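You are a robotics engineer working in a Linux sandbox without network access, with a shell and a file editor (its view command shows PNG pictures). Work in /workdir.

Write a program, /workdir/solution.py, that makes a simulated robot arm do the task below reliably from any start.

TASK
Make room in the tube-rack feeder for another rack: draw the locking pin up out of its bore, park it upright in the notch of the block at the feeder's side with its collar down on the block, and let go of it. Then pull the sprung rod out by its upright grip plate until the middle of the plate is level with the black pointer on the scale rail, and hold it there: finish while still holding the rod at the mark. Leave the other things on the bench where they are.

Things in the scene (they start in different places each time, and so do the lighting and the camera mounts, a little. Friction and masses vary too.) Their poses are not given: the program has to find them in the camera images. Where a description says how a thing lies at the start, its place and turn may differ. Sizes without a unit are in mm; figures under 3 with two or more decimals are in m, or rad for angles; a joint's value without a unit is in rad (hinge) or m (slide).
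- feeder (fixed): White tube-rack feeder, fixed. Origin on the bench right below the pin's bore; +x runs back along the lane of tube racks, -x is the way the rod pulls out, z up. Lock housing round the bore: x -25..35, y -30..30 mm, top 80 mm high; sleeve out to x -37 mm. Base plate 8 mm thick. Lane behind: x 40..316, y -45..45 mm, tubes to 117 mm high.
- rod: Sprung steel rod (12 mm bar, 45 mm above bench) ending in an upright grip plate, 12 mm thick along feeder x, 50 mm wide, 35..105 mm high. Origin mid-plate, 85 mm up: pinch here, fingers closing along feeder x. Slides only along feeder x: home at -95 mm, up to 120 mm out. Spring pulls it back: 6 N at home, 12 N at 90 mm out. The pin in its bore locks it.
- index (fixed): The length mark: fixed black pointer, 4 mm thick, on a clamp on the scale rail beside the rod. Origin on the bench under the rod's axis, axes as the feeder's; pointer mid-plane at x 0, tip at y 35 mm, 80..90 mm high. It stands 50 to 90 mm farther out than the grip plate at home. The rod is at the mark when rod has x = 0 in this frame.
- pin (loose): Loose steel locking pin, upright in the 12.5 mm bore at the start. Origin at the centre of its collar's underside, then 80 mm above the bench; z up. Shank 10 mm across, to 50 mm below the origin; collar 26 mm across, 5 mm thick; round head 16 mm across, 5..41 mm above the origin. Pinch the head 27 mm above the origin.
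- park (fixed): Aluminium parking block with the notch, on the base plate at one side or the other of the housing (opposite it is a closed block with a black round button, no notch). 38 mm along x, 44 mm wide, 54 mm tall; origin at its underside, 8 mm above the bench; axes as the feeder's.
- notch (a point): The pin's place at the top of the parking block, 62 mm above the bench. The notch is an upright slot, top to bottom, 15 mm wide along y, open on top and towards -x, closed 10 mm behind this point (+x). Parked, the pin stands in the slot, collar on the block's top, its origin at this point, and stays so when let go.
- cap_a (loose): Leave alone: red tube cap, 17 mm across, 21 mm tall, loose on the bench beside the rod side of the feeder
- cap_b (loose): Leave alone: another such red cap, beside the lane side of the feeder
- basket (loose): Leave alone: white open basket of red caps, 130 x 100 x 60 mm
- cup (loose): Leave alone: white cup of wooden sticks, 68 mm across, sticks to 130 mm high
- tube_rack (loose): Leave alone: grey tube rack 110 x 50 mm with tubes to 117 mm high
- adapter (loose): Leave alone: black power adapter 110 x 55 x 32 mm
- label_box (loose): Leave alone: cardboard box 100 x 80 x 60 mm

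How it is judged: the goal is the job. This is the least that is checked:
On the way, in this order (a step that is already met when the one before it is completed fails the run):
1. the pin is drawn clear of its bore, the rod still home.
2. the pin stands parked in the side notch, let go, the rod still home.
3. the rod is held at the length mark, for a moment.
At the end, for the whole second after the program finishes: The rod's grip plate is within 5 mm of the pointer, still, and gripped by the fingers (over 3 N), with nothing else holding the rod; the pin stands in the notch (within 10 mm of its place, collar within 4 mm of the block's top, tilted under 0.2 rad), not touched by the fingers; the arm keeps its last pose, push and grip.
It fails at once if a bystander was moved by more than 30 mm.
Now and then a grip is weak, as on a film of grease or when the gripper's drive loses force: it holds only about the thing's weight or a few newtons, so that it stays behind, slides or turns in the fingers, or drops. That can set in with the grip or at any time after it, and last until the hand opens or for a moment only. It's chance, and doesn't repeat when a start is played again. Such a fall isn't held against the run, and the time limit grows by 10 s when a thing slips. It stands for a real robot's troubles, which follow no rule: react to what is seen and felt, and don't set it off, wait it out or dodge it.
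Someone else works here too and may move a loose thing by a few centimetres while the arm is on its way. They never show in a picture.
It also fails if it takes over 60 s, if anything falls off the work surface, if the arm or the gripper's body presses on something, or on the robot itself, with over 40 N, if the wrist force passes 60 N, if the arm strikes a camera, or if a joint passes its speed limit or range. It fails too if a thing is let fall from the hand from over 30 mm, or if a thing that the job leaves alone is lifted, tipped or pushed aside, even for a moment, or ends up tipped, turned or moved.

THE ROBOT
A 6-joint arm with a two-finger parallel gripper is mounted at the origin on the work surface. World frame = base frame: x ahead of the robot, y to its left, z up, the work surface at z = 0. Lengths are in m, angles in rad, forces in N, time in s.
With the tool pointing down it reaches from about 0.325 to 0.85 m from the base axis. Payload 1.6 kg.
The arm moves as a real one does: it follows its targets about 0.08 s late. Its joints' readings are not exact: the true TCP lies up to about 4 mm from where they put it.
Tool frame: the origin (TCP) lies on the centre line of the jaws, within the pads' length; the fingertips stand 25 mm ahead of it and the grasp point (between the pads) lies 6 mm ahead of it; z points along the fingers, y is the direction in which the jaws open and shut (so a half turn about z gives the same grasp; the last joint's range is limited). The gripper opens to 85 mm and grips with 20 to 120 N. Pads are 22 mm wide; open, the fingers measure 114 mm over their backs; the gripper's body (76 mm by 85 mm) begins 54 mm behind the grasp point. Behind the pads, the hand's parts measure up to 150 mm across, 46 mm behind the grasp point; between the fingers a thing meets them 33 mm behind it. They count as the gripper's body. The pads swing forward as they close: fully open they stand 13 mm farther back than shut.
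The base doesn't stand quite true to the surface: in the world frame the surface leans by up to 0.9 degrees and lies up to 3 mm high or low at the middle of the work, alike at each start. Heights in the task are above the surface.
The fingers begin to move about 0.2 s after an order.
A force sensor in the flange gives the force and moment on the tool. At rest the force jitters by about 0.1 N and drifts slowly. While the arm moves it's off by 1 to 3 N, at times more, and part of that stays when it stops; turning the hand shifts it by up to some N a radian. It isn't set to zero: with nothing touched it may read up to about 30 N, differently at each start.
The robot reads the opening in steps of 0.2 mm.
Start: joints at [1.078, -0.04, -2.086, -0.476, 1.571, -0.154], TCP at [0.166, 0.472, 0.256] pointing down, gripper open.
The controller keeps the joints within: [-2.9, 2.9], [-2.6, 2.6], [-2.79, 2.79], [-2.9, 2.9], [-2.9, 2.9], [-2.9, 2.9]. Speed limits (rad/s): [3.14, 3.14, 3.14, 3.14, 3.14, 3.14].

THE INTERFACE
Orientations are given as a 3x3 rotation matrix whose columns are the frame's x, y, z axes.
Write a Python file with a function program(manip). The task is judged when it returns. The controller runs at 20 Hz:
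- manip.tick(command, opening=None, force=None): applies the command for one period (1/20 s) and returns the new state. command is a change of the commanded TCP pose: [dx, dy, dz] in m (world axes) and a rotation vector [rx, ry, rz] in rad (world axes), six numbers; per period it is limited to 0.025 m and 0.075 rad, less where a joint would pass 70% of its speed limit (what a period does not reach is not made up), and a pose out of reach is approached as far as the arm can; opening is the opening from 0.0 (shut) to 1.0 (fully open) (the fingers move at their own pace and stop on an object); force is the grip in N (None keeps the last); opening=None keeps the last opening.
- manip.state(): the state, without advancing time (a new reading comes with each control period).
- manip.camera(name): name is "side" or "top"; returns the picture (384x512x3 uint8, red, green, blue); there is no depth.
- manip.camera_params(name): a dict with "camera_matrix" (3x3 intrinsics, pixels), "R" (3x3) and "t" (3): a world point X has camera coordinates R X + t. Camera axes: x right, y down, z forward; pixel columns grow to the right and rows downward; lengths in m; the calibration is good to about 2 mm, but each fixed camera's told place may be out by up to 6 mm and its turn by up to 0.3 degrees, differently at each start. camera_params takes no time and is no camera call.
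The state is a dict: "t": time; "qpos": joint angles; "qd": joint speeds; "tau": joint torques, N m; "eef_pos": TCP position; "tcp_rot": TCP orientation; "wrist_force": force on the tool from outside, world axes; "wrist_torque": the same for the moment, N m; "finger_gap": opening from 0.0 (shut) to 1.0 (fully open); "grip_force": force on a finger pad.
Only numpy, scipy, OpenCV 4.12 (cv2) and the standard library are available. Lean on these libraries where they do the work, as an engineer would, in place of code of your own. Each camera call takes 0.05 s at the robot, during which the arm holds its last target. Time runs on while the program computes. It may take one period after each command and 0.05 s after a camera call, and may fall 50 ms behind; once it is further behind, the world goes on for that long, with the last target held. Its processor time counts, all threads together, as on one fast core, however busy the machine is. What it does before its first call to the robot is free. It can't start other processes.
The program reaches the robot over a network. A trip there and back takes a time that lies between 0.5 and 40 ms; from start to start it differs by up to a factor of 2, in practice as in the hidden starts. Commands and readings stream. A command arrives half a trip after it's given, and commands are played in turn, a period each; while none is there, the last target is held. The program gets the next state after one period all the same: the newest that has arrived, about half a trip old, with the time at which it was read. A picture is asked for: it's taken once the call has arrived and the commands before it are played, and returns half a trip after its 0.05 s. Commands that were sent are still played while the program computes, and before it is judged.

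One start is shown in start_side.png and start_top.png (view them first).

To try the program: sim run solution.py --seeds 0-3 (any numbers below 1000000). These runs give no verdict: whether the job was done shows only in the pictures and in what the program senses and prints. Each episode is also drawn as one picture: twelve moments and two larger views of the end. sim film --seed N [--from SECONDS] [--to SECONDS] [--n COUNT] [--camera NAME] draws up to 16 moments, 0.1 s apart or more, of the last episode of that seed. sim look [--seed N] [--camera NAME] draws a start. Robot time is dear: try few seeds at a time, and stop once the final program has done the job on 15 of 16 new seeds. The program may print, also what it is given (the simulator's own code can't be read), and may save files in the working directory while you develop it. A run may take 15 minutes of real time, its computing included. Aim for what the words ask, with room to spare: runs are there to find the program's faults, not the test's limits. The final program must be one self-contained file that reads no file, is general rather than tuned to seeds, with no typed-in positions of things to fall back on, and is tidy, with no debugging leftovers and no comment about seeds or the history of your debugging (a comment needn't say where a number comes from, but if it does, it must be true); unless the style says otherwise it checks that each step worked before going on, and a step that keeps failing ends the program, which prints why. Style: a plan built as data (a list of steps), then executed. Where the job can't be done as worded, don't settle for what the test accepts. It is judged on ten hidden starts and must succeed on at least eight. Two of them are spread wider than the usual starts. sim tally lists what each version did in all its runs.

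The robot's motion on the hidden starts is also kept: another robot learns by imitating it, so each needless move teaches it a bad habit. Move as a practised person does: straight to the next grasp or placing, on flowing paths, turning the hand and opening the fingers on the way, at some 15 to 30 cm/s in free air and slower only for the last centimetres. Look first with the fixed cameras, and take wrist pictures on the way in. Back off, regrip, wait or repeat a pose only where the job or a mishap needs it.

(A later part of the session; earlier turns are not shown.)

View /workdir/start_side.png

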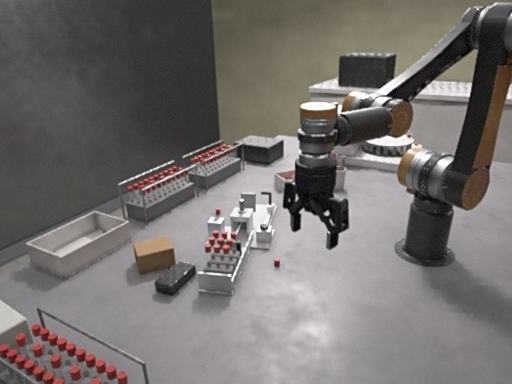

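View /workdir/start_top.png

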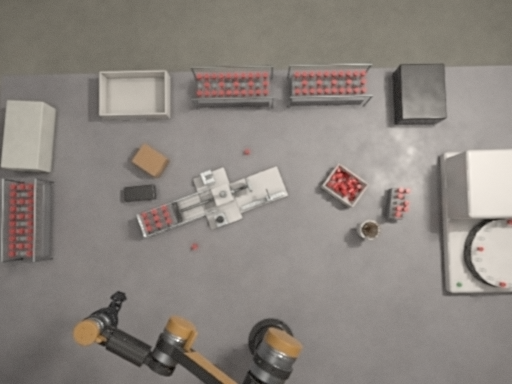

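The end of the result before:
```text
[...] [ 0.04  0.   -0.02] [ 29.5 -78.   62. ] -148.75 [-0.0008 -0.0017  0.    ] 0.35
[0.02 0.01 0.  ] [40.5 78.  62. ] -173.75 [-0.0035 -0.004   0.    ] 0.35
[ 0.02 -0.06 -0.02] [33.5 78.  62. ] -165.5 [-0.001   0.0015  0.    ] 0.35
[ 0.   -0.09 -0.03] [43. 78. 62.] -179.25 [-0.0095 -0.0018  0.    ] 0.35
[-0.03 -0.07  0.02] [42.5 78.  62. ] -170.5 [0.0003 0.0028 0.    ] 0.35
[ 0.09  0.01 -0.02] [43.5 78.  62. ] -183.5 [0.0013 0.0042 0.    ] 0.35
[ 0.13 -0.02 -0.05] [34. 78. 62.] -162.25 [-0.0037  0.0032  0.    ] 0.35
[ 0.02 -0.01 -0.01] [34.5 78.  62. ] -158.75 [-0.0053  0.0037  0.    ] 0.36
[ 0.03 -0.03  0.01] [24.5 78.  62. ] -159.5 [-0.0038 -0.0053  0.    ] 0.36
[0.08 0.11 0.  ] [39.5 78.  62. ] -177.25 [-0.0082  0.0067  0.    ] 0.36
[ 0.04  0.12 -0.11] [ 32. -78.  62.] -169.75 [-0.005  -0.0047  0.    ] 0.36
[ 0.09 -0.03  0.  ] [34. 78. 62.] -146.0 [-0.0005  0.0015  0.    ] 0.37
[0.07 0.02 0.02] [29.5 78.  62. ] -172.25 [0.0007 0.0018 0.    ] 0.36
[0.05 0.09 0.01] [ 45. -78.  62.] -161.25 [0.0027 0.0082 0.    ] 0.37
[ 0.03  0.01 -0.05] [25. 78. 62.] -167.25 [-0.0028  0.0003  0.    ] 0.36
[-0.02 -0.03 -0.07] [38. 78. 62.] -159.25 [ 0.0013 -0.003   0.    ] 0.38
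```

```bash
cd /workdir; cat > part_motion.py <<'E'


# ---------------------------------------------------------------- motion

FAST, BRISK, SLOW = 0.28, 0.15, 0.025       # m/s
ACCELERATION = 0.8                          # m/s^2
DEAD_BAND, GIVE = 2.5, 0.04 * MM            # N; m per period for each N beyond it

Via = namedtuple("Via", "point speed blend", defaults=(FAST, 0.0))


def timed_path(start, vias):
    """One point per period along straight legs with rounded corners, and the share of the way done."""
    corners = np.array([start] + [via.point for via in vias])
    points, limits = [corners[0]], [0.0]
    for i, via in enumerate(vias, 1):
        corner, here = corners[i], points[-1]
        onward = corners[min(i + 1, len(vias))] - corner
        before, after = np.linalg.norm(corner - here), np.linalg.norm(onward)
        blend = min(via.blend, before, after / 2)
        entry = corner + (here - corner) * blend / max(before, 1e-9)
        leave = corner + onward * blend / max(after, 1e-9)
        piece = [np.linspace(here, entry, int((before - blend) / MM) + 3)[1:]]
        if blend:
            u = np.linspace(0, 1, int(2 * blend / MM) + 3)[1:, None]
            piece.append((1 - u) ** 2 * entry + 2 * u * (1 - u) * corner + u ** 2 * leave)
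        points.extend(np.vstack(piece))
        limits.extend([via.speed] * (len(points) - len(limits)))
    points, limits = np.array(points), np.array(limits)
    distinct = np.r_[True, np.linalg.norm(np.diff(points, axis=0), axis=1) > 1e-7]
    points, speed = points[distinct], limits[distinct]
    if len(points) < 3:
        return corners[-1:], np.ones(1)
    steps = np.linalg.norm(np.diff(points, axis=0), axis=1)
    bend = np.linalg.norm(np.diff(np.diff(points, axis=0) / steps[:, None], axis=0), axis=1) / steps[1:]
    speed[1:-1] = np.minimum(speed[1:-1], np.sqrt(1.5 * ACCELERATION / (bend + 1e-6)))
    speed[-1] = 0
    for i in range(len(steps)):
        speed[i + 1] = min(speed[i + 1], np.sqrt(speed[i] ** 2 + 2 * ACCELERATION * steps[i]))
    for i in reversed(range(len(steps))):
        speed[i] = min(speed[i], np.sqrt(speed[i + 1] ** 2 + 2 * ACCELERATION * steps[i]))
    times = np.r_[0, np.cumsum(2 * steps / (speed[1:] + speed[:-1]))]
    ticks = np.linspace(0, times[-1], int(times[-1] / PERIOD) + 2)[1:]
    path = np.column_stack([np.interp(ticks, times, axis) for axis in points.T])
    return path, np.interp(ticks, times, np.r_[0, np.cumsum(steps)] / steps.sum())


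class Arm:
    """The robot, commanded by the place of its grasp point with the hand pointing down."""

    def __init__(self, manip):
        self.manip = manip
        self.state = manip.state()
        self.target, self.rotation = self.point, self.state["tcp_rot"]
        self.force_zero = self.state["wrist_force"]
        self.opening = self.grip = None

    @property
    def point(self):
        return self.state["eef_pos"] - GRASP_AHEAD * UP

    @property
    def force(self):
        return self.state["wrist_force"] - self.force_zero

    @property
    def gap(self):
        """The opening in mm."""
        return self.state["finger_gap"] * GAP_OPEN / MM

    def fingers(self, gap, grip=None):
        """Order an opening (mm); it goes out with the next command."""
        self.opening, self.grip = gap * MM / GAP_OPEN, grip

    def tick(self, shift=np.zeros(3), spin=np.zeros(3)):
        self.target = self.target + shift
        self.rotation = Rotation.from_rotvec(spin).as_matrix() @ self.rotation
        self.state = self.manip.tick(np.r_[shift, spin], self.opening, self.grip)

    def give(self, axes):
        """The shift that eases the outside force along the given world axes."""
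        axes = np.reshape(axes, (-1, 3))
        load = axes @ self.force
        return np.clip(GIVE * (load - np.clip(load, -DEAD_BAND, DEAD_BAND)), -MM, MM) @ axes

    def move(self, vias, rotation=None, soft=(), until=None):
        """Follow the vias, giving way along the soft axes. True if `until` cut the move short."""
        path, done = timed_path(self.target, vias)
        spin = np.zeros(3) if rotation is None else Rotation.from_matrix(rotation @ self.rotation.T).as_rotvec()
        for shift, share in zip(np.diff(path, axis=0, prepend=[self.target]), np.diff(done, prepend=0)):
            self.tick(shift + self.give(soft), spin * share)
            if until and until():
                return True
        return False


# ---------------------------------------------------------------- the job

class Job:
    def __init__(self, manip):
        self.manip, self.arm = manip, Arm(manip)

    def survey(self):
        top = Picture(self.manip, "top", shots=2)
        self.feeder = find_feeder(top)
        self.notch, self.mark = find_notch(top, self.feeder), find_mark(top, self.feeder)
        print(self.feeder.origin, self.feeder.yaw, self.notch, self.mark)

    def line_up(self):
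        arm, feeder = self.arm, self.feeder
        swing = np.arctan2(*feeder.origin[1::-1]) - np.arctan2(*arm.point[1::-1])
        jaws = feeder.axes[:, 0] * np.sign(feeder.axes[:, 0] @ turn(swing) @ arm.rotation[:, 1])
        arm.fingers(45)
        arm.move([Via(feeder.world([0, 0, 205]), FAST, 0.05), Via(feeder.world([0, 0, 155]))],
                 np.c_[np.cross(jaws, -UP), jaws, -UP])
        arm.tick(); arm.tick()
        top = Picture(self.manip, "top")
        arm.state = self.manip.state()
        e = camera_error(top, arm.state)
        feeder.origin -= e
        print('cam', e, 'cmd-read', arm.target - arm.point)
        arm.target = arm.point
        arm.force_zero = arm.state["wrist_force"]

    def pinch(self, grip):
        arm = self.arm
        arm.tick(); arm.tick()
        arm.force_zero = arm.state["wrist_force"]
        arm.fingers(0, grip)
        for _ in range(20):
            arm.tick(arm.give(self.feeder.axes[:, 0]))

    def run(self):
        arm = self.arm
        self.survey(); self.line_up(); f = self.feeder
        arm.move([Via(f.world([0, 0, 80 + 30]), BRISK)], until=lambda: arm.force[2] > 10)
        self.pinch(30)
        p = f.local(arm.target); print('pin', p, arm.gap)
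        arm.move([Via(f.world(p + [0, 0, 65]), 0.1)], soft=f.axes.T[:2])
        n = p + self.notch - [1, 0, 80]
        arm.move([Via(f.world([*n[:2], p[2] + 65]), BRISK, .02), Via(f.world(n + [0, 0, 54]), BRISK), Via(f.world(n + [0, 0, 46]), SLOW),
                  Via(f.world(n + [0, 0, 5]), BRISK), Via(f.world(n - [0, 0, 4]), .015)], until=lambda: arm.force[2] > 7)
        arm.tick(); arm.tick()
        print('land', f.local(arm.point) - n, arm.force)
        arm.fingers(40)
        for _ in range(7): arm.tick()
        q = f.local(arm.target)
        arm.move([Via(f.world([*q[:2], 150]), FAST, .02), Via(f.world([-95, 0, 150]), FAST, .02), Via(f.world([-95, 0, 85]), BRISK)], until=lambda: arm.force[2] > 15)
        self.pinch(60)
        p = f.local(arm.target); print('plate', p, arm.gap)
        arm.move([Via(f.world(p + [self.mark + 95, 0, 0]), .1)], soft=f.axes.T[1:])
        for _ in range(10): arm.tick()
        print('end', f.local(arm.point) - p, arm.force @ f.axes)


def program(manip):
    Job(manip).run()
E
cat > part_dev.py <<'E'


_program = program
def program(manip):
    import pickle, time, traceback
    np.set_printoptions(precision=4, suppress=True)
    log = dict(s=[], pics=[], par={n: manip.camera_params(n) for n in ('top', 'side')})
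    class W:
        def state(s): return manip.state()
        def camera_params(s, n): return manip.camera_params(n)
        def camera(s, n):
            im = manip.camera(n); log['pics'].append((n, im, manip.state())); return im
        def tick(s, c, opening=None, force=None):
            st = manip.tick(c, opening, force); log['s'].append((np.array(c), opening, force, st)); return st
    w = W()
    try:
        _program(w)
    finally:
        w.camera('top'); w.camera('side')
        key = '%d' % (abs(log['par']['top']['t'][0]) * 1e7)
        print('key', key)
        pickle.dump(log, open('logs/r_%s.pkl' % key, 'wb'))
E
cat > mk.sh <<'E'
cat part_vision.py part_motion.py > solution.py; cat solution.py part_dev.py > dev.py
E
cat > show.py <<'E'
import pickle,sys,numpy as np
np.set_printoptions(precision=1,suppress=True,linewidth=200,floatmode='fixed')
L=pickle.load(open('logs/r_%s.pkl'%sys.argv[1],'rb'))['s']; a,b=map(float,sys.argv[2:4])
k=min(range(len(L)),key=lambda i:abs(L[i][3]['t']-a)); s0=L[k][3]; R=s0['tcp_rot']; y=R[:,1]*np.sign(R[1,1]); A=np.c_[y,np.cross([0,0,1],y),[0,0,1]]
for c,o,f,s in L:
    if a<=s['t']<=b: print('%.2f'%s['t'],c[:3]@A*1e3,(s['eef_pos']-s0['eef_pos'])@A*1e3,'F',(s['wrist_force']-s0['wrist_force'])@A,'T',(s['wrist_torque']-s0['wrist_torque'])@A*10,'gap %.1f grip %.1f'%(s['finger_gap']*85,s['grip_force']),o and round(o*85))
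E
sh mk.sh; sim run dev.py --seeds 0-1
```

```text
seed 0: ran (13.71 s, 0.4 s of it while the program computed)
  peaks (forces smoothed over 0.04 s; joint_speed as a share of its limit): {'wrist_N': 34.49, 'joint_speed': 0.22}
  printed:
    [ 0.507  -0.0065  0.    ] 1.1587187262358916 [ 42. -78.  62.] -154.5
    cam [0.0025 0.0042 0.    ] cmd-read [ 0.0003 -0.0001 -0.0025]
    pin [ -1.2232   0.     110.    ] 14.905854800936767
    land [ 1.9339 -1.2626  0.2952] [-1.8388 -0.4937 13.3407]
    plate [-97.9248  -0.      85.    ] 11.412295081967214
    end [-54.5419   0.3965  -0.6264] [10.0283  2.6167  3.102 ]
    key 237688
seed 1: ran (13.67 s, 0.41 s of it while the program computed)
  peaks (forces smoothed over 0.04 s; joint_speed as a share of its limit): {'wrist_N': 35.06, 'joint_speed': 0.24}
  printed:
    [0.5416 0.1375 0.    ] 1.9099648077771179 [36. 78. 62.] -173.0
    cam [-0.0063  0.01    0.    ] cmd-read [-0.0001 -0.0001 -0.0026]
    pin [ -1.9026  -0.     110.    ] 14.905854800936767
    land [ 1.206  -1.7683 -1.2747] [-2.3086 -1.4735 14.64  ]
    plate [-99.0671   0.      85.    ] 11.412295081967214
    end [-71.4058   0.5284   0.248 ] [10.8389  2.5753  3.4665]
    key 466807
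seed 0 drawn, picture: /workdir/pics/film_30_0.png
seed 1 drawn, picture: /workdir/pics/film_30_1.png
2 run
```

View /workdir/pics/film_30_0.png

```bash
cd /workdir; python3 show.py 237688 3.3 14
```

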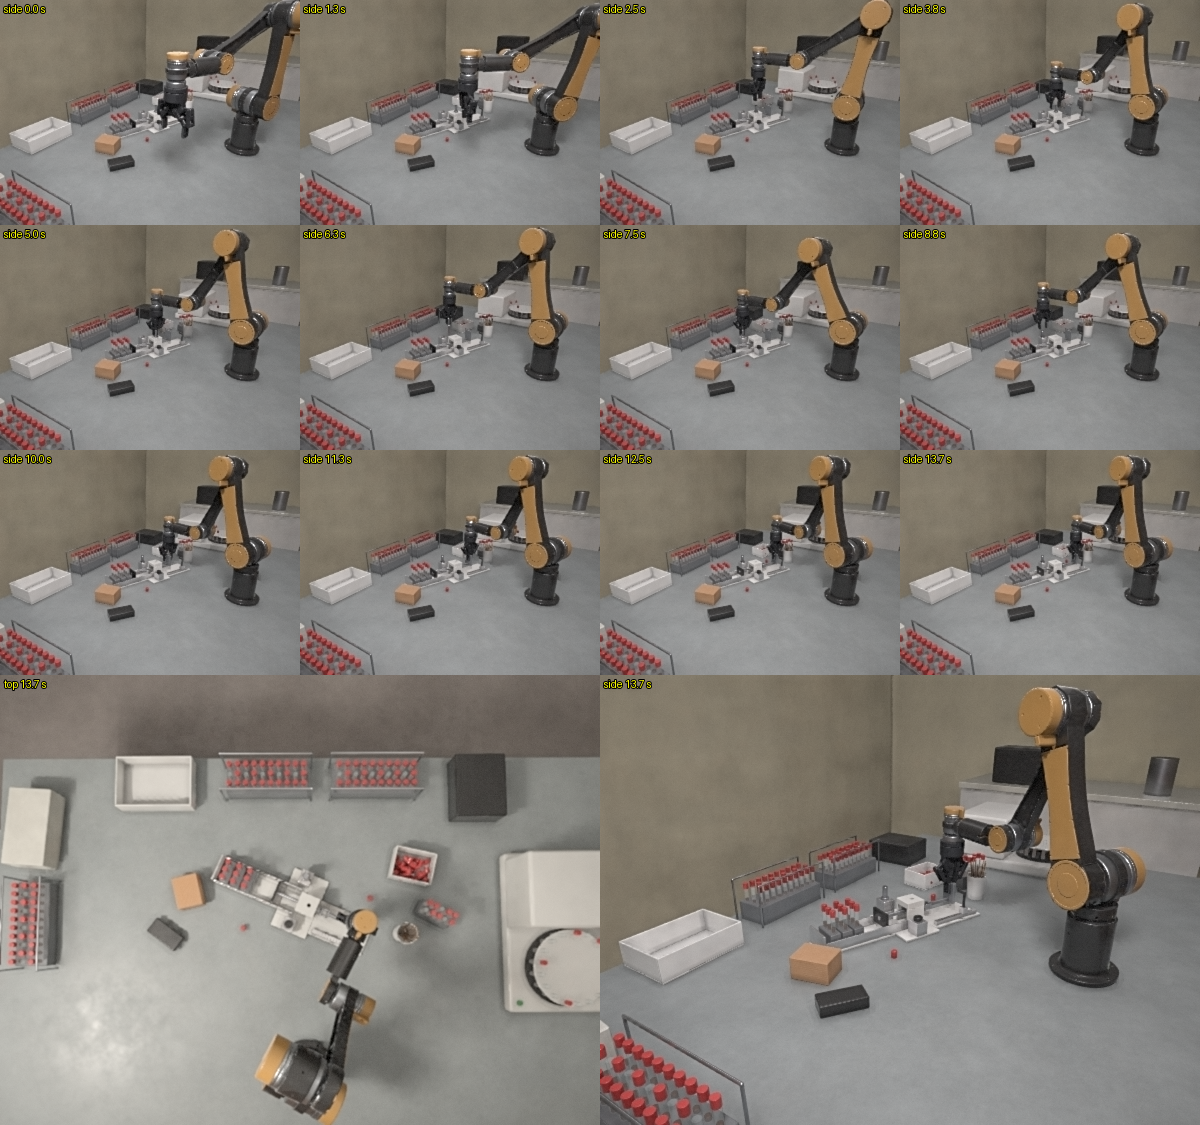

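```text
3.32 [0.0 0.0 0.0] [0.0 0.0 0.0] F [0.0 0.0 0.0] T [0.0 0.0 0.0] gap 45.0 grip 0.0 45
3.43 [-0.1  0.0 -0.9] [ 0.2 -0.3 -0.3] F [0.1 0.4 0.4] T [ 0.1  0.1 -0.0] gap 45.0 grip 0.0 45
3.48 [-0.2  0.0 -2.5] [ 0.3 -0.4 -0.7] F [0.4 0.5 1.1] T [0.2 0.0 0.1] gap 45.0 grip 0.0 45
3.53 [-0.4  0.0 -4.2] [ 0.5 -0.5 -2.4] F [0.8 0.0 0.5] T [ 0.1 -0.0  0.1] gap 45.0 grip 0.0 45
3.58 [-0.6  0.0 -5.9] [ 0.6 -0.3 -5.8] F [ 0.1 -0.2  1.1] T [-0.1 -0.0  0.0] gap 45.0 grip 0.0 45
3.63 [-0.7  0.0 -6.9] [  0.8   0.0 -10.9] F [-0.2  0.3 -0.3] T [-0.2  0.0 -0.1] gap 45.0 grip 0.0 45
3.68 [-0.7  0.0 -6.9] [  0.9   0.5 -17.3] F [ 0.5 -0.1  0.7] T [-0.0 -0.0 -0.0] gap 45.0 grip 0.0 45
3.73 [-0.7  0.0 -6.9] [  1.2   1.0 -24.2] F [0.6 0.0 0.0] T [-0.1 -0.0  0.0] gap 45.0 grip 0.0 45
3.78 [-0.6  0.0 -5.9] [  0.5   1.2 -31.1] F [-0.1 -0.3  0.6] T [-0.1  0.0 -0.1] gap 45.0 grip 0.0 45
3.83 [-0.4  0.0 -4.2] [ -0.3   1.4 -37.5] F [ 0.2 -0.3  0.2] T [ 0.0 -0.1 -0.1] gap 45.0 grip 0.0 45
3.88 [-0.2  0.0 -2.5] [ -1.1   1.5 -42.8] F [ 0.5 -0.5 -0.6] T [-0.2 -0.0 -0.1] gap 45.0 grip 0.0 45
3.93 [-0.1  0.0 -0.9] [ -2.3   1.2 -46.2] F [ 0.2  0.7 -1.3] T [-0.0 -0.0  0.0] gap 45.0 grip 0.0 45
3.98 [0.0 0.0 0.0] [ -3.0   1.0 -48.0] F [ 0.5  0.3 -0.1] T [ 0.1 -0.1  0.0] gap 45.0 grip 0.0 45
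4.03 [0.0 0.0 0.0] [ -3.0   0.8 -48.4] F [0.6 0.7 0.3] T [ 0.0 -0.1 -0.0] gap 45.0 grip 0.0 45
4.08 [0.0 0.0 0.0] [ -3.1   0.6 -48.3] F [0.5 0.3 0.2] T [ 0.0 -0.1 -0.1] gap 45.0 grip 0.0 0.0
4.13 [0.0 0.0 0.0] [ -3.1   0.6 -48.3] F [ 0.2 -0.1  0.6] T [ 0.1 -0.1  0.0] gap 45.0 grip 0.0 0.0
4.18 [0.0 0.0 0.0] [ -3.1   0.6 -48.3] F [ 0.5  0.3 -0.0] T [ 0.0 -0.0  0.1] gap 45.0 grip 0.0 0.0
4.23 [0.0 0.0 0.0] [ -3.2   0.5 -48.3] F [ 0.6 -0.0  0.2] T [ 0.0 -0.2  0.0] gap 45.0 grip 0.0 0.0
4.28 [0.0 0.0 0.0] [ -3.2   0.5 -48.3] F [ 0.7  0.1 -0.3] T [-0.1 -0.1  0.0] gap 40.3 grip 0.0 0.0
4.33 [0.0 0.0 0.0] [ -3.3   0.5 -48.3] F [0.6 0.3 0.1] T [ 0.0 -0.1  0.0] gap 33.1 grip 0.0 0.0
4.38 [0.0 0.0 0.0] [ -3.3   0.5 -48.3] F [0.5 0.0 0.0] T [-0.0 -0.1  0.1] gap 25.6 grip 0.0 0.0
4.43 [0.0 0.0 0.0] [ -3.6   0.4 -48.2] F [-5.3  1.3  4.6] T [ 0.8 12.3 -0.1] gap 18.2 grip 3.1 0.0
4.48 [-0.1  0.0  0.0] [ -4.6  -0.1 -48.1] F [-7.5  4.5  8.7] T [ 8.8 16.4  0.0] gap 14.9 grip 32.5 0.0
4.53 [-0.2  0.0  0.0] [ -4.8  -0.2 -48.1] F [-5.8  4.4  8.6] T [ 8.3 12.5 -0.1] gap 14.9 grip 32.3 0.0
4.58 [-0.2  0.0  0.0] [ -4.8  -0.2 -48.1] F [-5.1  4.0  8.5] T [ 8.2 11.1  0.1] gap 14.9 grip 32.3 0.0
4.63 [-0.1  0.0  0.0] [ -4.9  -0.2 -48.1] F [-4.5  4.2  8.8] T [8.1 9.9 0.1] gap 14.9 grip 32.3 0.0
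4.68 [-0.1  0.0  0.0] [ -4.9  -0.2 -48.1] F [-4.6  4.3  9.1] T [7.8 9.0 0.1] gap 14.9 grip 32.3 0.0
4.73 [-0.1  0.0  0.0] [ -4.9  -0.3 -48.1] F [-4.1  3.8  8.7] T [7.5 8.4 0.0] gap 14.9 grip 32.2 0.0
4.78 [-0.1  0.0  0.0] [ -4.9  -0.3 -48.1] F [-3.7  4.0  8.4] T [7.3 7.8 0.0] gap 14.9 grip 32.2 0.0
4.83 [-0.1  0.0  0.0] [ -5.0  -0.3 -48.1] F [-3.6  3.9  8.8] T [7.2 7.3 0.1] gap 14.9 grip 32.2 0.0
4.88 [-0.1  0.0  0.0] [ -5.0  -0.3 -48.1] F [-3.2  3.9  8.7] T [ 7.0  6.9 -0.0] gap 14.9 grip 32.2 0.0
4.93 [-0.1  0.0  0.0] [ -5.0  -0.3 -48.1] F [-2.8  3.8  8.7] T [7.0 6.5 0.1] gap 14.9 grip 32.2 0.0
4.98 [-0.0  0.0  0.0] [ -5.0  -0.2 -48.1] F [-2.6  3.7  8.4] T [6.8 6.1 0.1] gap 14.9 grip 32.2 0.0
5.03 [-0.0  0.0  0.0] [ -5.0  -0.3 -48.1] F [-2.9  3.7  8.6] T [6.8 6.0 0.1] gap 14.9 grip 32.2 0.0
5.08 [-0.0  0.0  1.0] [ -5.0  -0.2 -48.1] F [-2.7  3.5  8.8] T [6.7 5.8 0.1] gap 14.9 grip 32.2 0.0
5.13 [-0.0  0.0  2.8] [ -5.1  -0.0 -48.0] F [-1.3 -0.1 -0.0] T [-0.5  2.2 -0.0] gap 14.9 grip 31.4 0.0
5.18 [-0.0  0.0  4.5] [ -5.2   0.9 -47.3] F [-1.9 -1.4 -2.0] T [-2.8  3.5 -0.0] gap 14.9 grip 31.3 0.0
5.23 [-0.0  0.0  4.8] [ -5.5   1.4 -44.3] F [-2.4 -4.3 -2.3] T [-8.6  5.1 -0.1] gap 14.9 grip 31.2 0.0
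5.28 [-0.0 -0.1  4.8] [ -5.4   1.4 -39.7] F [-1.0 -2.7 -1.8] T [-5.0  2.8 -0.0] gap 14.9 grip 31.2 0.0
5.33 [-0.0 -0.0  4.8] [ -5.4   1.3 -34.8] F [-0.6 -1.2 -1.5] T [-3.1  1.8  0.0] gap 14.9 grip 31.2 0.0
5.38 [-0.0  0.0  4.8] [ -5.4   1.3 -30.0] F [ 0.1 -1.1 -0.9] T [-2.8  1.6 -0.0] gap 14.9 grip 31.3 0.0
5.43 [-0.0  0.0  4.8] [ -5.3   1.3 -25.1] F [-0.5 -1.0 -1.5] T [-2.5  1.6 -0.1] gap 14.9 grip 31.3 0.0
5.48 [-0.0  0.0  4.8] [ -5.3   1.3 -20.3] F [-0.5 -0.8 -1.3] T [-2.1  1.2 -0.1] gap 14.9 grip 31.3 0.0
5.53 [-0.0  0.0  4.8] [ -5.3   1.3 -15.5] F [-0.3 -1.0 -1.1] T [-1.8  1.1 -0.1] gap 14.9 grip 31.3 0.0
5.58 [-0.0  0.0  4.8] [ -5.3   1.3 -10.7] F [-0.3 -0.2 -0.8] T [-1.5  1.1 -0.0] gap 14.9 grip 31.3 0.0
5.63 [-0.0  0.0  4.8] [-5.3  1.3 -5.9] F [ 0.0  0.4 -1.1] T [-1.2  1.0  0.0] gap 14.9 grip 31.3 0.0
5.68 [-0.0  0.0  4.8] [-5.3  1.4 -1.1] F [ 0.5 -0.3 -0.4] T [-0.1  0.3 -0.0] gap 14.9 grip 31.3 0.0
5.73 [-0.0  0.0  4.5] [-5.2  1.4  3.7] F [ 0.1 -0.7  0.4] T [-0.0  0.1 -0.1] gap 14.9 grip 31.3 0.0
5.78 [-0.0  0.0  2.8] [-5.2  1.3  8.4] F [-0.3 -0.4 -0.3] T [-0.0  0.1  0.0] gap 14.9 grip 31.3 0.0
5.83 [-0.0  0.0  1.0] [-5.1  1.1 12.2] F [ 0.2 -0.2 -0.7] T [-0.0  0.0 -0.0] gap 14.9 grip 31.3 0.0
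5.88 [ 0.5 -0.9  0.0] [-4.9  0.9 14.5] F [-0.1 -0.2  0.2] T [-0.1  0.2 -0.0] gap 14.9 grip 31.3 0.0
5.93 [ 1.4 -2.6  0.0] [-4.5  0.4 15.4] F [ 0.5  0.4 -1.7] T [ 0.5  0.3 -0.0] gap 14.9 grip 31.3 0.0
5.98 [ 2.3 -4.4  0.0] [-3.4 -1.5 16.3] F [ 0.2  1.1 -0.1] T [0.7 0.3 0.1] gap 14.9 grip 31.3 0.0
6.03 [ 3.2 -6.1  0.0] [-1.4 -5.1 16.8] F [-0.0  0.9 -0.5] T [0.7 0.4 0.0] gap 14.9 grip 31.3 0.0
6.08 [ 3.5 -6.6  0.0] [  1.4 -10.2  16.9] F [ 0.8  1.1 -1.2] T [0.5 0.2 0.1] gap 14.9 grip 31.3 0.0
6.13 [ 3.5 -6.6  0.0] [  4.6 -16.3  17.0] F [-0.6  0.9 -0.7] T [0.2 0.4 0.0] gap 14.9 grip 31.3 0.0
6.18 [ 3.5 -6.6  0.0] [  7.9 -22.9  17.0] F [-0.1  0.5 -0.0] T [-0.0  0.2 -0.0] gap 14.9 grip 31.3 0.0
6.23 [ 3.5 -6.6  0.0] [ 11.3 -29.5  17.0] F [-0.5  0.9 -0.5] T [ 0.0  0.1 -0.0] gap 14.9 grip 31.3 0.0
6.28 [ 3.5 -6.6  0.0] [ 14.6 -36.1  17.0] F [-0.3  1.3 -0.7] T [0.0 0.1 0.0] gap 14.9 grip 31.3 0.0
6.33 [ 3.5 -6.6  0.0] [ 18.0 -42.8  17.0] F [-0.4  0.4 -0.2] T [-0.1  0.0  0.0] gap 14.9 grip 31.3 0.0
6.38 [ 3.5 -6.6  0.0] [ 21.3 -49.4  17.0] F [-0.2  0.3 -0.6] T [ 0.0  0.1 -0.1] gap 14.9 grip 31.3 0.0
6.43 [ 3.5 -6.6 -0.1] [ 24.6 -56.1  17.0] F [-0.1  0.7 -1.0] T [-0.1  0.1  0.1] gap 14.9 grip 31.3 0.0
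6.48 [ 3.0 -5.7 -1.7] [ 27.9 -62.8  17.0] F [-0.3  0.6 -0.3] T [-0.1  0.0 -0.0] gap 14.9 grip 31.3 0.0
6.53 [ 1.9 -3.6 -3.8] [ 31.0 -69.1  16.3] F [-0.5 -0.2  0.5] T [-0.6 -0.1  0.0] gap 14.9 grip 31.3 0.0
6.58 [ 0.9 -1.8 -6.2] [ 33.3 -73.6  13.5] F [ 0.2 -0.3  0.4] T [-0.5 -0.3  0.1] gap 14.9 grip 31.3 0.0
6.63 [ 0.1 -0.1 -7.3] [ 34.8 -76.3   8.6] F [ 0.7 -0.4  0.4] T [-0.7 -0.2  0.1] gap 14.9 grip 31.3 0.0
6.68 [ 0.0  0.0 -5.7] [ 35.7 -77.8   2.5] F [ 0.8 -1.4 -0.2] T [-0.4 -0.2 -0.0] gap 14.9 grip 31.3 0.0
6.73 [ 0.0  0.0 -3.7] [ 36.0 -78.4  -3.4] F [-0.0 -0.4 -0.5] T [-0.3 -0.0 -0.0] gap 14.9 grip 31.3 0.0
6.78 [ 0.0  0.0 -1.8] [ 35.7 -78.3  -8.4] F [-0.2  0.4 -1.2] T [-0.1  0.1 -0.0] gap 14.9 grip 31.3 0.0
6.83 [ 0.0  0.0 -1.2] [ 35.7 -78.2 -11.5] F [ 0.2  0.1 -1.0] T [-0.0  0.1  0.0] gap 14.9 grip 31.3 0.0
6.88 [ 0.0  0.0 -1.2] [ 35.8 -78.2 -13.3] F [ 0.6  0.0 -0.2] T [-0.1 -0.1  0.1] gap 14.9 grip 31.3 0.0
6.93 [ 0.0  0.0 -1.2] [ 36.0 -78.2 -14.6] F [0.5 0.0 0.2] T [-0.0 -0.0 -0.0] gap 14.9 grip 31.3 0.0
6.98 [ 0.0  0.0 -1.2] [ 36.1 -78.2 -15.9] F [ 0.3  0.3 -0.1] T [0.1 0.0 0.0] gap 14.9 grip 31.3 0.0
7.03 [ 0.0  0.0 -1.2] [ 36.2 -78.0 -17.3] F [-0.3 -0.6 -0.6] T [-0.1  0.2  0.0] gap 14.9 grip 31.3 0.0
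7.08 [ 0.0  0.0 -1.5] [ 36.3 -77.9 -18.6] F [ 0.5 -0.2 -0.4] T [-0.0  0.0  0.0] gap 14.9 grip 31.3 0.0
7.13 [ 0.0  0.0 -3.3] [ 36.3 -77.9 -20.2] F [0.4 0.6 0.4] T [-0.0 -0.1  0.1] gap 14.9 grip 31.3 0.0
7.18 [ 0.0  0.0 -5.2] [ 36.5 -78.0 -22.5] F [0.7 0.5 0.8] T [-0.1 -0.0  0.0] gap 14.9 grip 31.3 0.0
7.23 [ 0.0  0.0 -7.1] [ 36.6 -78.1 -26.7] F [1.1 0.1 0.3] T [-0.1  0.0  0.0] gap 14.9 grip 31.3 0.0
7.28 [ 0.0  0.0 -7.5] [ 36.8 -77.9 -32.9] F [ 0.4 -0.3  0.0] T [-0.1  0.1  0.0] gap 14.9 grip 31.3 0.0
7.33 [ 0.0  0.0 -7.2] [ 36.9 -77.6 -40.2] F [ 0.2 -0.1 -0.6] T [-0.0  0.1  0.0] gap 14.9 grip 31.3 0.0
7.38 [ 0.0  0.0 -5.5] [ 36.8 -77.4 -47.6] F [ 0.3 -0.3 -0.6] T [-0.1  0.0 -0.1] gap 14.9 grip 31.3 0.0
7.43 [ 0.0  0.0 -3.5] [ 36.7 -77.1 -54.2] F [ 0.6  0.1 -1.2] T [-0.3  0.1 -0.1] gap 14.9 grip 31.3 0.0
7.48 [ 0.0  0.0 -1.6] [ 36.3 -77.0 -59.0] F [ 0.9  0.0 -1.4] T [-0.2 -0.1 -0.1] gap 14.9 grip 31.3 0.0
7.53 [ 0.0  0.0 -0.7] [ 36.4 -77.0 -61.7] F [ 1.0  0.0 -1.1] T [-0.2 -0.1 -0.1] gap 14.9 grip 31.3 0.0
7.58 [ 0.0  0.0 -0.7] [ 36.6 -77.2 -62.8] F [ 0.8 -0.3 -0.8] T [-0.2 -0.1 -0.0] gap 14.9 grip 31.3 0.0
7.63 [ 0.0  0.0 -0.7] [ 36.6 -77.5 -63.4] F [ 0.6 -0.0 -0.4] T [-0.1 -0.1  0.0] gap 14.9 grip 31.3 0.0
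7.68 [ 0.0  0.0 -0.7] [ 36.6 -77.6 -64.0] F [ 0.4  0.3 -0.2] T [-0.1 -0.1 -0.0] gap 14.9 grip 31.3 0.0
7.73 [ 0.0  0.0 -0.7] [ 36.6 -77.6 -64.6] F [ 1.0  0.1 -0.4] T [-0.1 -0.1 -0.0] gap 14.9 grip 31.3 0.0
7.78 [ 0.0  0.0 -0.7] [ 36.5 -77.7 -65.3] F [0.5 1.3 3.9] T [1.7 0.4 0.0] gap 14.9 grip 31.8 0.0
7.83 [ 0.0  0.0 -0.7] [ 36.7 -78.2 -65.3] F [0.1 1.1 7.2] T [1.7 0.2 0.0] gap 14.9 grip 31.9 0.0
7.88 [ 0.0  0.0 -0.7] [ 36.8 -78.7 -65.3] F [-0.5  1.7 11.3] T [3.3 0.8 0.0] gap 14.9 grip 32.3 0.0
7.93 [0.0 0.0 0.0] [ 37.0 -79.1 -65.3] F [ 0.1  2.0 13.7] T [4.2 1.1 0.1] gap 14.9 grip 32.5 0.0
7.98 [0.0 0.0 0.0] [ 37.0 -79.2 -65.4] F [-0.6  2.2 13.7] T [4.4 1.2 0.0] gap 14.9 grip 32.6 0.0
8.03 [0.0 0.0 0.0] [ 37.0 -79.2 -65.4] F [-0.8  2.4 13.6] T [ 4.4  1.1 -0.0] gap 14.9 grip 32.6 40
8.08 [0.0 0.0 0.0] [ 37.0 -79.2 -65.4] F [-0.4  2.1 13.5] T [4.5 1.1 0.1] gap 14.9 grip 32.6 40
8.13 [0.0 0.0 0.0] [ 37.0 -79.3 -65.3] F [-0.4  2.1 13.1] T [4.5 1.2 0.0] gap 14.9 grip 32.6 40
8.18 [0.0 0.0 0.0] [ 37.0 -79.3 -65.4] F [-0.6  2.2 13.6] T [4.6 1.2 0.0] gap 14.9 grip 32.6 40
8.23 [0.0 0.0 0.0] [ 36.8 -78.6 -66.4] F [0.3 0.2 0.4] T [0.2 0.1 0.1] gap 19.6 grip 0.0 40
8.28 [0.0 0.0 0.0] [ 36.6 -78.1 -67.4] F [0.2 0.2 0.0] T [ 0.1  0.1 -0.0] gap 27.0 grip 0.0 40
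8.33 [0.0 0.0 0.0] [ 36.5 -77.9 -67.7] F [-0.4 -0.3  0.6] T [-0.0  0.1 -0.0] gap 34.5 grip 0.0 40
8.38 [-0.0  0.0  1.0] [ 36.5 -77.8 -67.9] F [0.2 0.4 0.7] T [ 0.0  0.1 -0.1] gap 39.6 grip 0.0 40
8.43 [-0.0  0.0  2.9] [ 36.4 -77.3 -68.3] F [-0.2 -0.2  0.2] T [-0.4 -0.0 -0.0] gap 40.1 grip 0.0 40
8.48 [-0.0  0.0  4.9] [ 36.2 -76.5 -67.8] F [ 0.1 -0.4 -0.5] T [-0.3  0.1  0.0] gap 40.1 grip 0.0 40
8.53 [-0.0  0.0  6.8] [ 35.9 -75.8 -64.8] F [ 1.0  0.4 -1.8] T [ 0.0 -0.1 -0.1] gap 40.1 grip 0.0 40
8.58 [-0.0  0.0  8.8] [ 35.9 -75.6 -59.2] F [ 0.5  0.1 -2.0] T [-0.0  0.1 -0.0] gap 40.1 grip 0.0 40
8.63 [-0.0  0.0 10.5] [ 35.9 -75.7 -51.4] F [-0.6 -0.5 -2.0] T [-0.0  0.0  0.0] gap 40.1 grip 0.0 40
8.68 [-0.3  0.2  9.5] [ 36.0 -75.9 -41.8] F [-0.2 -0.1 -1.5] T [-0.0  0.1 -0.0] gap 40.1 grip 0.0 40
8.73 [-2.0  1.2  7.2] [ 36.0 -76.2 -31.6] F [ 1.2 -1.3  0.7] T [-0.5 -0.1 -0.1] gap 40.1 grip 0.0 40
8.78 [-3.8  2.2  4.8] [ 35.7 -75.5 -22.7] F [ 1.3 -1.7  0.8] T [-0.4 -0.2 -0.0] gap 40.1 grip 0.0 40
8.83 [-5.8  3.4  2.8] [ 35.0 -74.0 -15.5] F [5.2 0.8 0.4] T [ 0.5 -3.8 -0.0] gap 40.1 grip 0.0 40
8.88 [-7.9  4.6  0.6] [ 30.6 -71.8 -10.8] F [ 1.6 -0.4  0.4] T [-0.5 -0.8  0.0] gap 40.1 grip 0.0 40
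8.93 [-9.7  5.6  0.0] [ 23.8 -67.8  -9.1] F [0.7 0.9 0.9] T [-0.4 -0.5  0.0] gap 40.1 grip 0.0 40
8.98 [-11.3   6.6   0.0] [ 15.0 -62.3  -9.1] F [ 0.8 -0.1  1.0] T [-0.4 -0.6  0.0] gap 40.1 grip 0.0 40
9.03 [-12.0   6.9   0.0] [  4.5 -56.2  -9.3] F [ 0.3 -0.8  1.7] T [-0.4 -0.3 -0.0] gap 40.1 grip 0.0 40
9.08 [-12.0   6.9   0.0] [ -7.1 -49.6  -9.3] F [-0.3  0.8  0.7] T [-0.1 -0.1  0.1] gap 40.1 grip 0.0 40
9.13 [-12.0   6.9   0.0] [-19.0 -42.8  -9.4] F [ 0.5 -0.5  0.6] T [-0.1 -0.1 -0.0] gap 40.1 grip 0.0 40
9.18 [-12.0   6.9   0.0] [-31.1 -36.0  -9.4] F [ 0.0 -0.3  0.3] T [-0.2  0.1 -0.0] gap 40.1 grip 0.0 40
9.23 [-11.8   6.8   0.0] [-43.3 -29.3  -9.3] F [ 0.7  0.2 -0.7] T [-0.1 -0.0 -0.1] gap 40.1 grip 0.0 40
9.28 [-10.4   6.0   0.0] [-55.5 -22.6  -9.3] F [ 0.3 -0.3 -0.1] T [ 0.0  0.1 -0.1] gap 40.1 grip 0.0 40
9.33 [-8.7  5.0 -0.1] [-67.8 -16.5  -9.3] F [-4.6 -1.0 -0.6] T [-0.4  4.6 -0.0] gap 40.1 grip 0.0 40
9.38 [-6.8  3.9 -1.7] [-77.3 -11.1  -9.3] F [-0.4  0.3  0.4] T [ 0.2  0.6 -0.1] gap 40.1 grip 0.0 40
9.43 [-4.6  2.7 -3.8] [-85.1  -6.8 -10.1] F [-0.0  0.6  1.5] T [0.4 0.6 0.1] gap 40.1 grip 0.0 40
9.48 [-2.8  1.6 -6.1] [-90.8  -3.6 -12.7] F [-0.2 -0.2  1.0] T [-0.2  0.3 -0.1] gap 40.1 grip 0.0 40
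9.53 [-1.0  0.6 -8.1] [-94.7  -1.6 -16.7] F [-0.3 -0.1  1.0] T [0.2 0.5 0.0] gap 40.1 grip 0.0 40
9.58 [ 0.0  0.0 -7.4] [-96.7  -0.5 -23.2] F [-0.2 -0.0  1.0] T [ 0.1  0.4 -0.0] gap 40.1 grip 0.0 40
9.63 [ 0.0  0.0 -7.4] [-97.5   0.1 -30.7] F [ 0.1 -0.6  0.4] T [0.2 0.2 0.0] gap 40.1 grip 0.0 40
9.68 [ 0.0  0.0 -7.4] [-97.7   0.4 -38.3] F [ 0.2 -0.6  0.4] T [-0.0  0.1  0.1] gap 40.1 grip 0.0 40
9.73 [ 0.0  0.0 -7.4] [-97.7   0.4 -45.7] F [0.4 0.0 0.1] T [-0.1 -0.1  0.0] gap 40.1 grip 0.0 40
9.78 [ 0.0  0.0 -6.8] [-97.7   0.4 -53.1] F [0.2 0.1 0.1] T [-0.1  0.2 -0.0] gap 40.1 grip 0.0 40
9.83 [ 0.0  0.0 -4.9] [-97.7   0.5 -60.2] F [ 0.5 -0.1  0.1] T [-0.2 -0.0 -0.0] gap 40.1 grip 0.0 40
9.88 [ 0.0  0.0 -2.9] [-97.7   0.7 -66.1] F [-0.4  0.2 -0.7] T [ 0.0  0.2 -0.0] gap 40.1 grip 0.0 40
9.93 [ 0.0  0.0 -1.0] [-97.7   0.9 -70.3] F [ 0.2  0.8 -0.9] T [-0.0  0.1  0.0] gap 40.1 grip 0.0 40
9.98 [0.0 0.0 0.0] [-97.7   0.9 -72.3] F [ 0.2  0.4 -0.7] T [-0.1  0.2  0.0] gap 40.1 grip 0.0 40
10.03 [0.0 0.0 0.0] [-97.7   0.7 -73.0] F [ 0.5  0.3 -0.5] T [0.1 0.1 0.0] gap 40.1 grip 0.0 40
10.08 [0.0 0.0 0.0] [-97.8   0.5 -72.9] F [0.7 0.3 0.1] T [0.1 0.1 0.0] gap 40.1 grip 0.0 0.0
10.13 [0.0 0.0 0.0] [-97.9   0.4 -73.0] F [ 0.4 -0.1  0.1] T [ 0.0 -0.1  0.0] gap 40.1 grip 0.0 0.0
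10.18 [0.0 0.0 0.0] [-98.0   0.3 -72.9] F [0.5 0.1 0.1] T [-0.1  0.0  0.0] gap 40.1 grip 0.0 0.0
10.23 [0.0 0.0 0.0] [-98.1   0.4 -73.0] F [0.4 0.2 0.3] T [-0.1  0.0 -0.0] gap 40.1 grip 0.0 0.0
10.28 [0.0 0.0 0.0] [-98.1   0.4 -73.1] F [ 0.7 -0.1  0.1] T [-0.0  0.0  0.0] gap 35.4 grip 0.0 0.0
10.33 [0.0 0.0 0.0] [-98.2   0.5 -73.2] F [ 0.5 -0.1  0.0] T [-0.1  0.0  0.0] gap 27.9 grip 0.0 0.0
10.38 [0.0 0.0 0.0] [-98.2   0.5 -73.3] F [0.2 0.3 0.3] T [-0.1  0.0  0.1] gap 20.5 grip 0.0 0.0
10.43 [0.0 0.0 0.0] [-100.8    0.4  -73.3] F [-24.9  11.1  12.7] T [19.1 40.9 -0.2] gap 13.3 grip 11.7 0.0
10.48 [-0.9  0.0  0.0] [-101.6    0.3  -73.3] F [-16.9  20.2  24.2] T [34.3 25.2  0.7] gap 11.4 grip 63.8 0.0
10.53 [-0.6  0.0  0.0] [-101.6    0.3  -73.2] F [-12.1  20.2  24.6] T [34.3 19.9  0.6] gap 11.4 grip 64.4 0.0
10.58 [-0.4  0.0  0.0] [-101.7    0.3  -73.2] F [-8.6 18.9 23.5] T [32.3 15.8  0.2] gap 11.4 grip 64.4 0.0
10.63 [-0.3  0.0  0.0] [-101.8    0.3  -73.3] F [-6.6 17.9 23.2] T [30.8 13.3 -0.2] gap 11.4 grip 64.3 0.0
10.68 [-0.2  0.0  0.0] [-101.7    0.3  -73.2] F [-5.1 17.2 22.4] T [29.8 12.1 -0.1] gap 11.4 grip 64.3 0.0
10.73 [-0.1  0.0  0.0] [-101.7    0.3  -73.2] F [-4.8 17.0 21.6] T [29.2 11.3 -0.1] gap 11.4 grip 64.2 0.0
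10.78 [-0.1  0.0  0.0] [-101.8    0.3  -73.2] F [-4.6 16.6 21.9] T [28.7 10.8 -0.1] gap 11.4 grip 64.2 0.0
10.83 [-0.1  0.0  0.0] [-101.8    0.4  -73.3] F [-4.1 16.5 21.7] T [28.4 10.4 -0.1] gap 11.4 grip 64.1 0.0
10.88 [-0.1  0.0  0.0] [-101.8    0.4  -73.3] F [-3.5 16.3 21.9] T [28.1  9.9 -0.0] gap 11.4 grip 64.1 0.0
10.93 [-0.1  0.0  0.0] [-101.7    0.3  -73.2] F [-3.4 15.8 21.2] T [27.9  9.6 -0.0] gap 11.4 grip 64.1 0.0
10.98 [-0.1  0.0  0.0] [-101.8    0.4  -73.3] F [-2.9 15.7 21.3] T [27.7  9.2 -0.1] gap 11.4 grip 64.1 0.0
11.03 [-0.0  0.0  0.0] [-101.8    0.4  -73.3] F [-3.0 15.8 21.2] T [27.4  9.0 -0.0] gap 11.4 grip 64.0 0.0
11.08 [-0.9  0.5  0.8] [-101.8    0.4  -73.2] F [-2.1 11.6 15.8] T [20.9  7.6 -0.1] gap 11.4 grip 63.3 0.0
11.13 [-2.8  0.4  0.6] [-101.8    0.5  -73.1] F [ 2.1 -9.2 -6.9] T [-13.9   1.2  -0.2] gap 11.4 grip 60.1 0.0
11.18 [-4.4 -0.3 -0.2] [-101.9    0.6  -72.9] F [ 10.1 -24.4 -22.9] T [-40.4  -5.0  -1.7] gap 11.4 grip 58.5 0.0
11.23 [-4.8 -0.9 -0.8] [-105.1    0.5  -73.1] F [  8.2 -12.6  -8.6] T [-21.4  -1.8  -2.0] gap 11.4 grip 60.3 0.0
11.28 [-4.8 -0.4 -0.2] [-109.1    0.4  -73.2] F [ 7.4 10.7 15.8] T [18.8 -0.9 -2.4] gap 11.4 grip 63.9 0.0
11.33 [-4.8  0.3  0.6] [-113.3    0.3  -73.2] F [ 7.6 17.7 22.0] T [30.6 -0.9 -3.0] gap 11.4 grip 65.0 0.0
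11.38 [-4.8  0.6  0.8] [-118.0    0.4  -73.1] F [8.2 3.0 4.9] T [ 5.6 -2.4 -2.9] gap 11.4 grip 63.0 0.0
11.43 [-4.8  0.0  0.1] [-122.8    0.6  -73.1] F [  8.9 -15.7 -16.8] T [-25.9  -3.3  -2.8] gap 11.4 grip 59.8 0.0
11.48 [-4.8 -0.5 -0.6] [-127.7    0.5  -73.0] F [  9.0 -14.1 -14.8] T [-24.6  -3.2  -2.5] gap 11.4 grip 59.5 0.0
11.53 [-4.8 -0.5 -0.5] [-132.5    0.5  -73.2] F [8.9 3.0 6.1] T [ 4.4 -3.0 -2.6] gap 11.4 grip 62.3 0.0
11.58 [-4.8  0.0  0.2] [-137.0    0.4  -73.3] F [ 9.6 15.9 18.6] T [26.8 -3.1 -2.9] gap 11.4 grip 64.2 0.0
11.63 [-4.8  0.5  0.7] [-141.7    0.4  -73.3] F [ 9.2 10.8 13.8] T [18.3 -3.9 -3.1] gap 11.4 grip 64.0 0.0
11.68 [-4.4  0.3  0.5] [-146.4    0.6  -73.2] F [ 9.9 -6.6 -7.0] T [-10.8  -4.6  -3.1] gap 11.4 grip 60.8 0.0
11.73 [-2.8 -0.2 -0.2] [-150.9    0.6  -73.1] F [  9.8 -16.7 -17.8] T [-27.6  -4.3  -2.9] gap 11.4 grip 59.1 0.0
11.78 [-0.9 -0.6 -0.6] [-154.4    0.5  -73.2] F [ 9.7 -9.0 -9.0] T [-15.0  -3.9  -2.6] gap 11.4 grip 59.9 0.0
11.83 [0.0 0.0 0.0] [-156.3    0.5  -73.2] F [ 9.7  1.2 -0.5] T [ 0.8 -3.7 -2.6] gap 11.4 grip 61.2 0.0
11.88 [0.0 0.0 0.0] [-157.0    0.5  -73.3] F [10.0  3.3  2.5] T [ 4.5 -3.9 -2.7] gap 11.4 grip 61.7 0.0
11.93 [0.0 0.0 0.0] [-157.1    0.5  -73.3] F [10.6  3.2  3.2] T [ 5.0 -4.0 -2.9] gap 11.4 grip 61.8 0.0
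11.98 [0.0 0.0 0.0] [-157.1    0.5  -73.3] F [10.7  3.0  3.0] T [ 4.7 -4.0 -3.1] gap 11.4 grip 61.9 0.0
12.03 [0.0 0.0 0.0] [-157.1    0.5  -73.3] F [10.5  2.9  2.7] T [ 4.5 -4.0 -3.3] gap 11.4 grip 61.9 0.0
12.08 [0.0 0.0 0.0] [-157.1    0.5  -73.3] F [10.4  3.1  2.9] T [ 4.6 -4.0 -3.3] gap 11.4 grip 61.9 0.0
12.13 [0.0 0.0 0.0] [-157.1    0.5  -73.3] F [10.5  3.3  2.5] T [ 4.5 -4.0 -3.2] gap 11.4 grip 61.9 0.0
12.18 [0.0 0.0 0.0] [-157.1    0.5  -73.3] F [10.7  3.2  2.8] T [ 4.6 -4.0 -3.3] gap 11.4 grip 61.9 0.0
12.23 [0.0 0.0 0.0] [-157.1    0.5  -73.3] F [10.8  3.1  2.7] T [ 4.6 -4.0 -3.2] gap 11.4 grip 61.9 0.0
12.28 [0.0 0.0 0.0] [-157.1    0.5  -73.3] F [10.5  3.0  2.6] T [ 4.6 -4.0 -3.3] gap 11.4 grip 61.9 0.0
```

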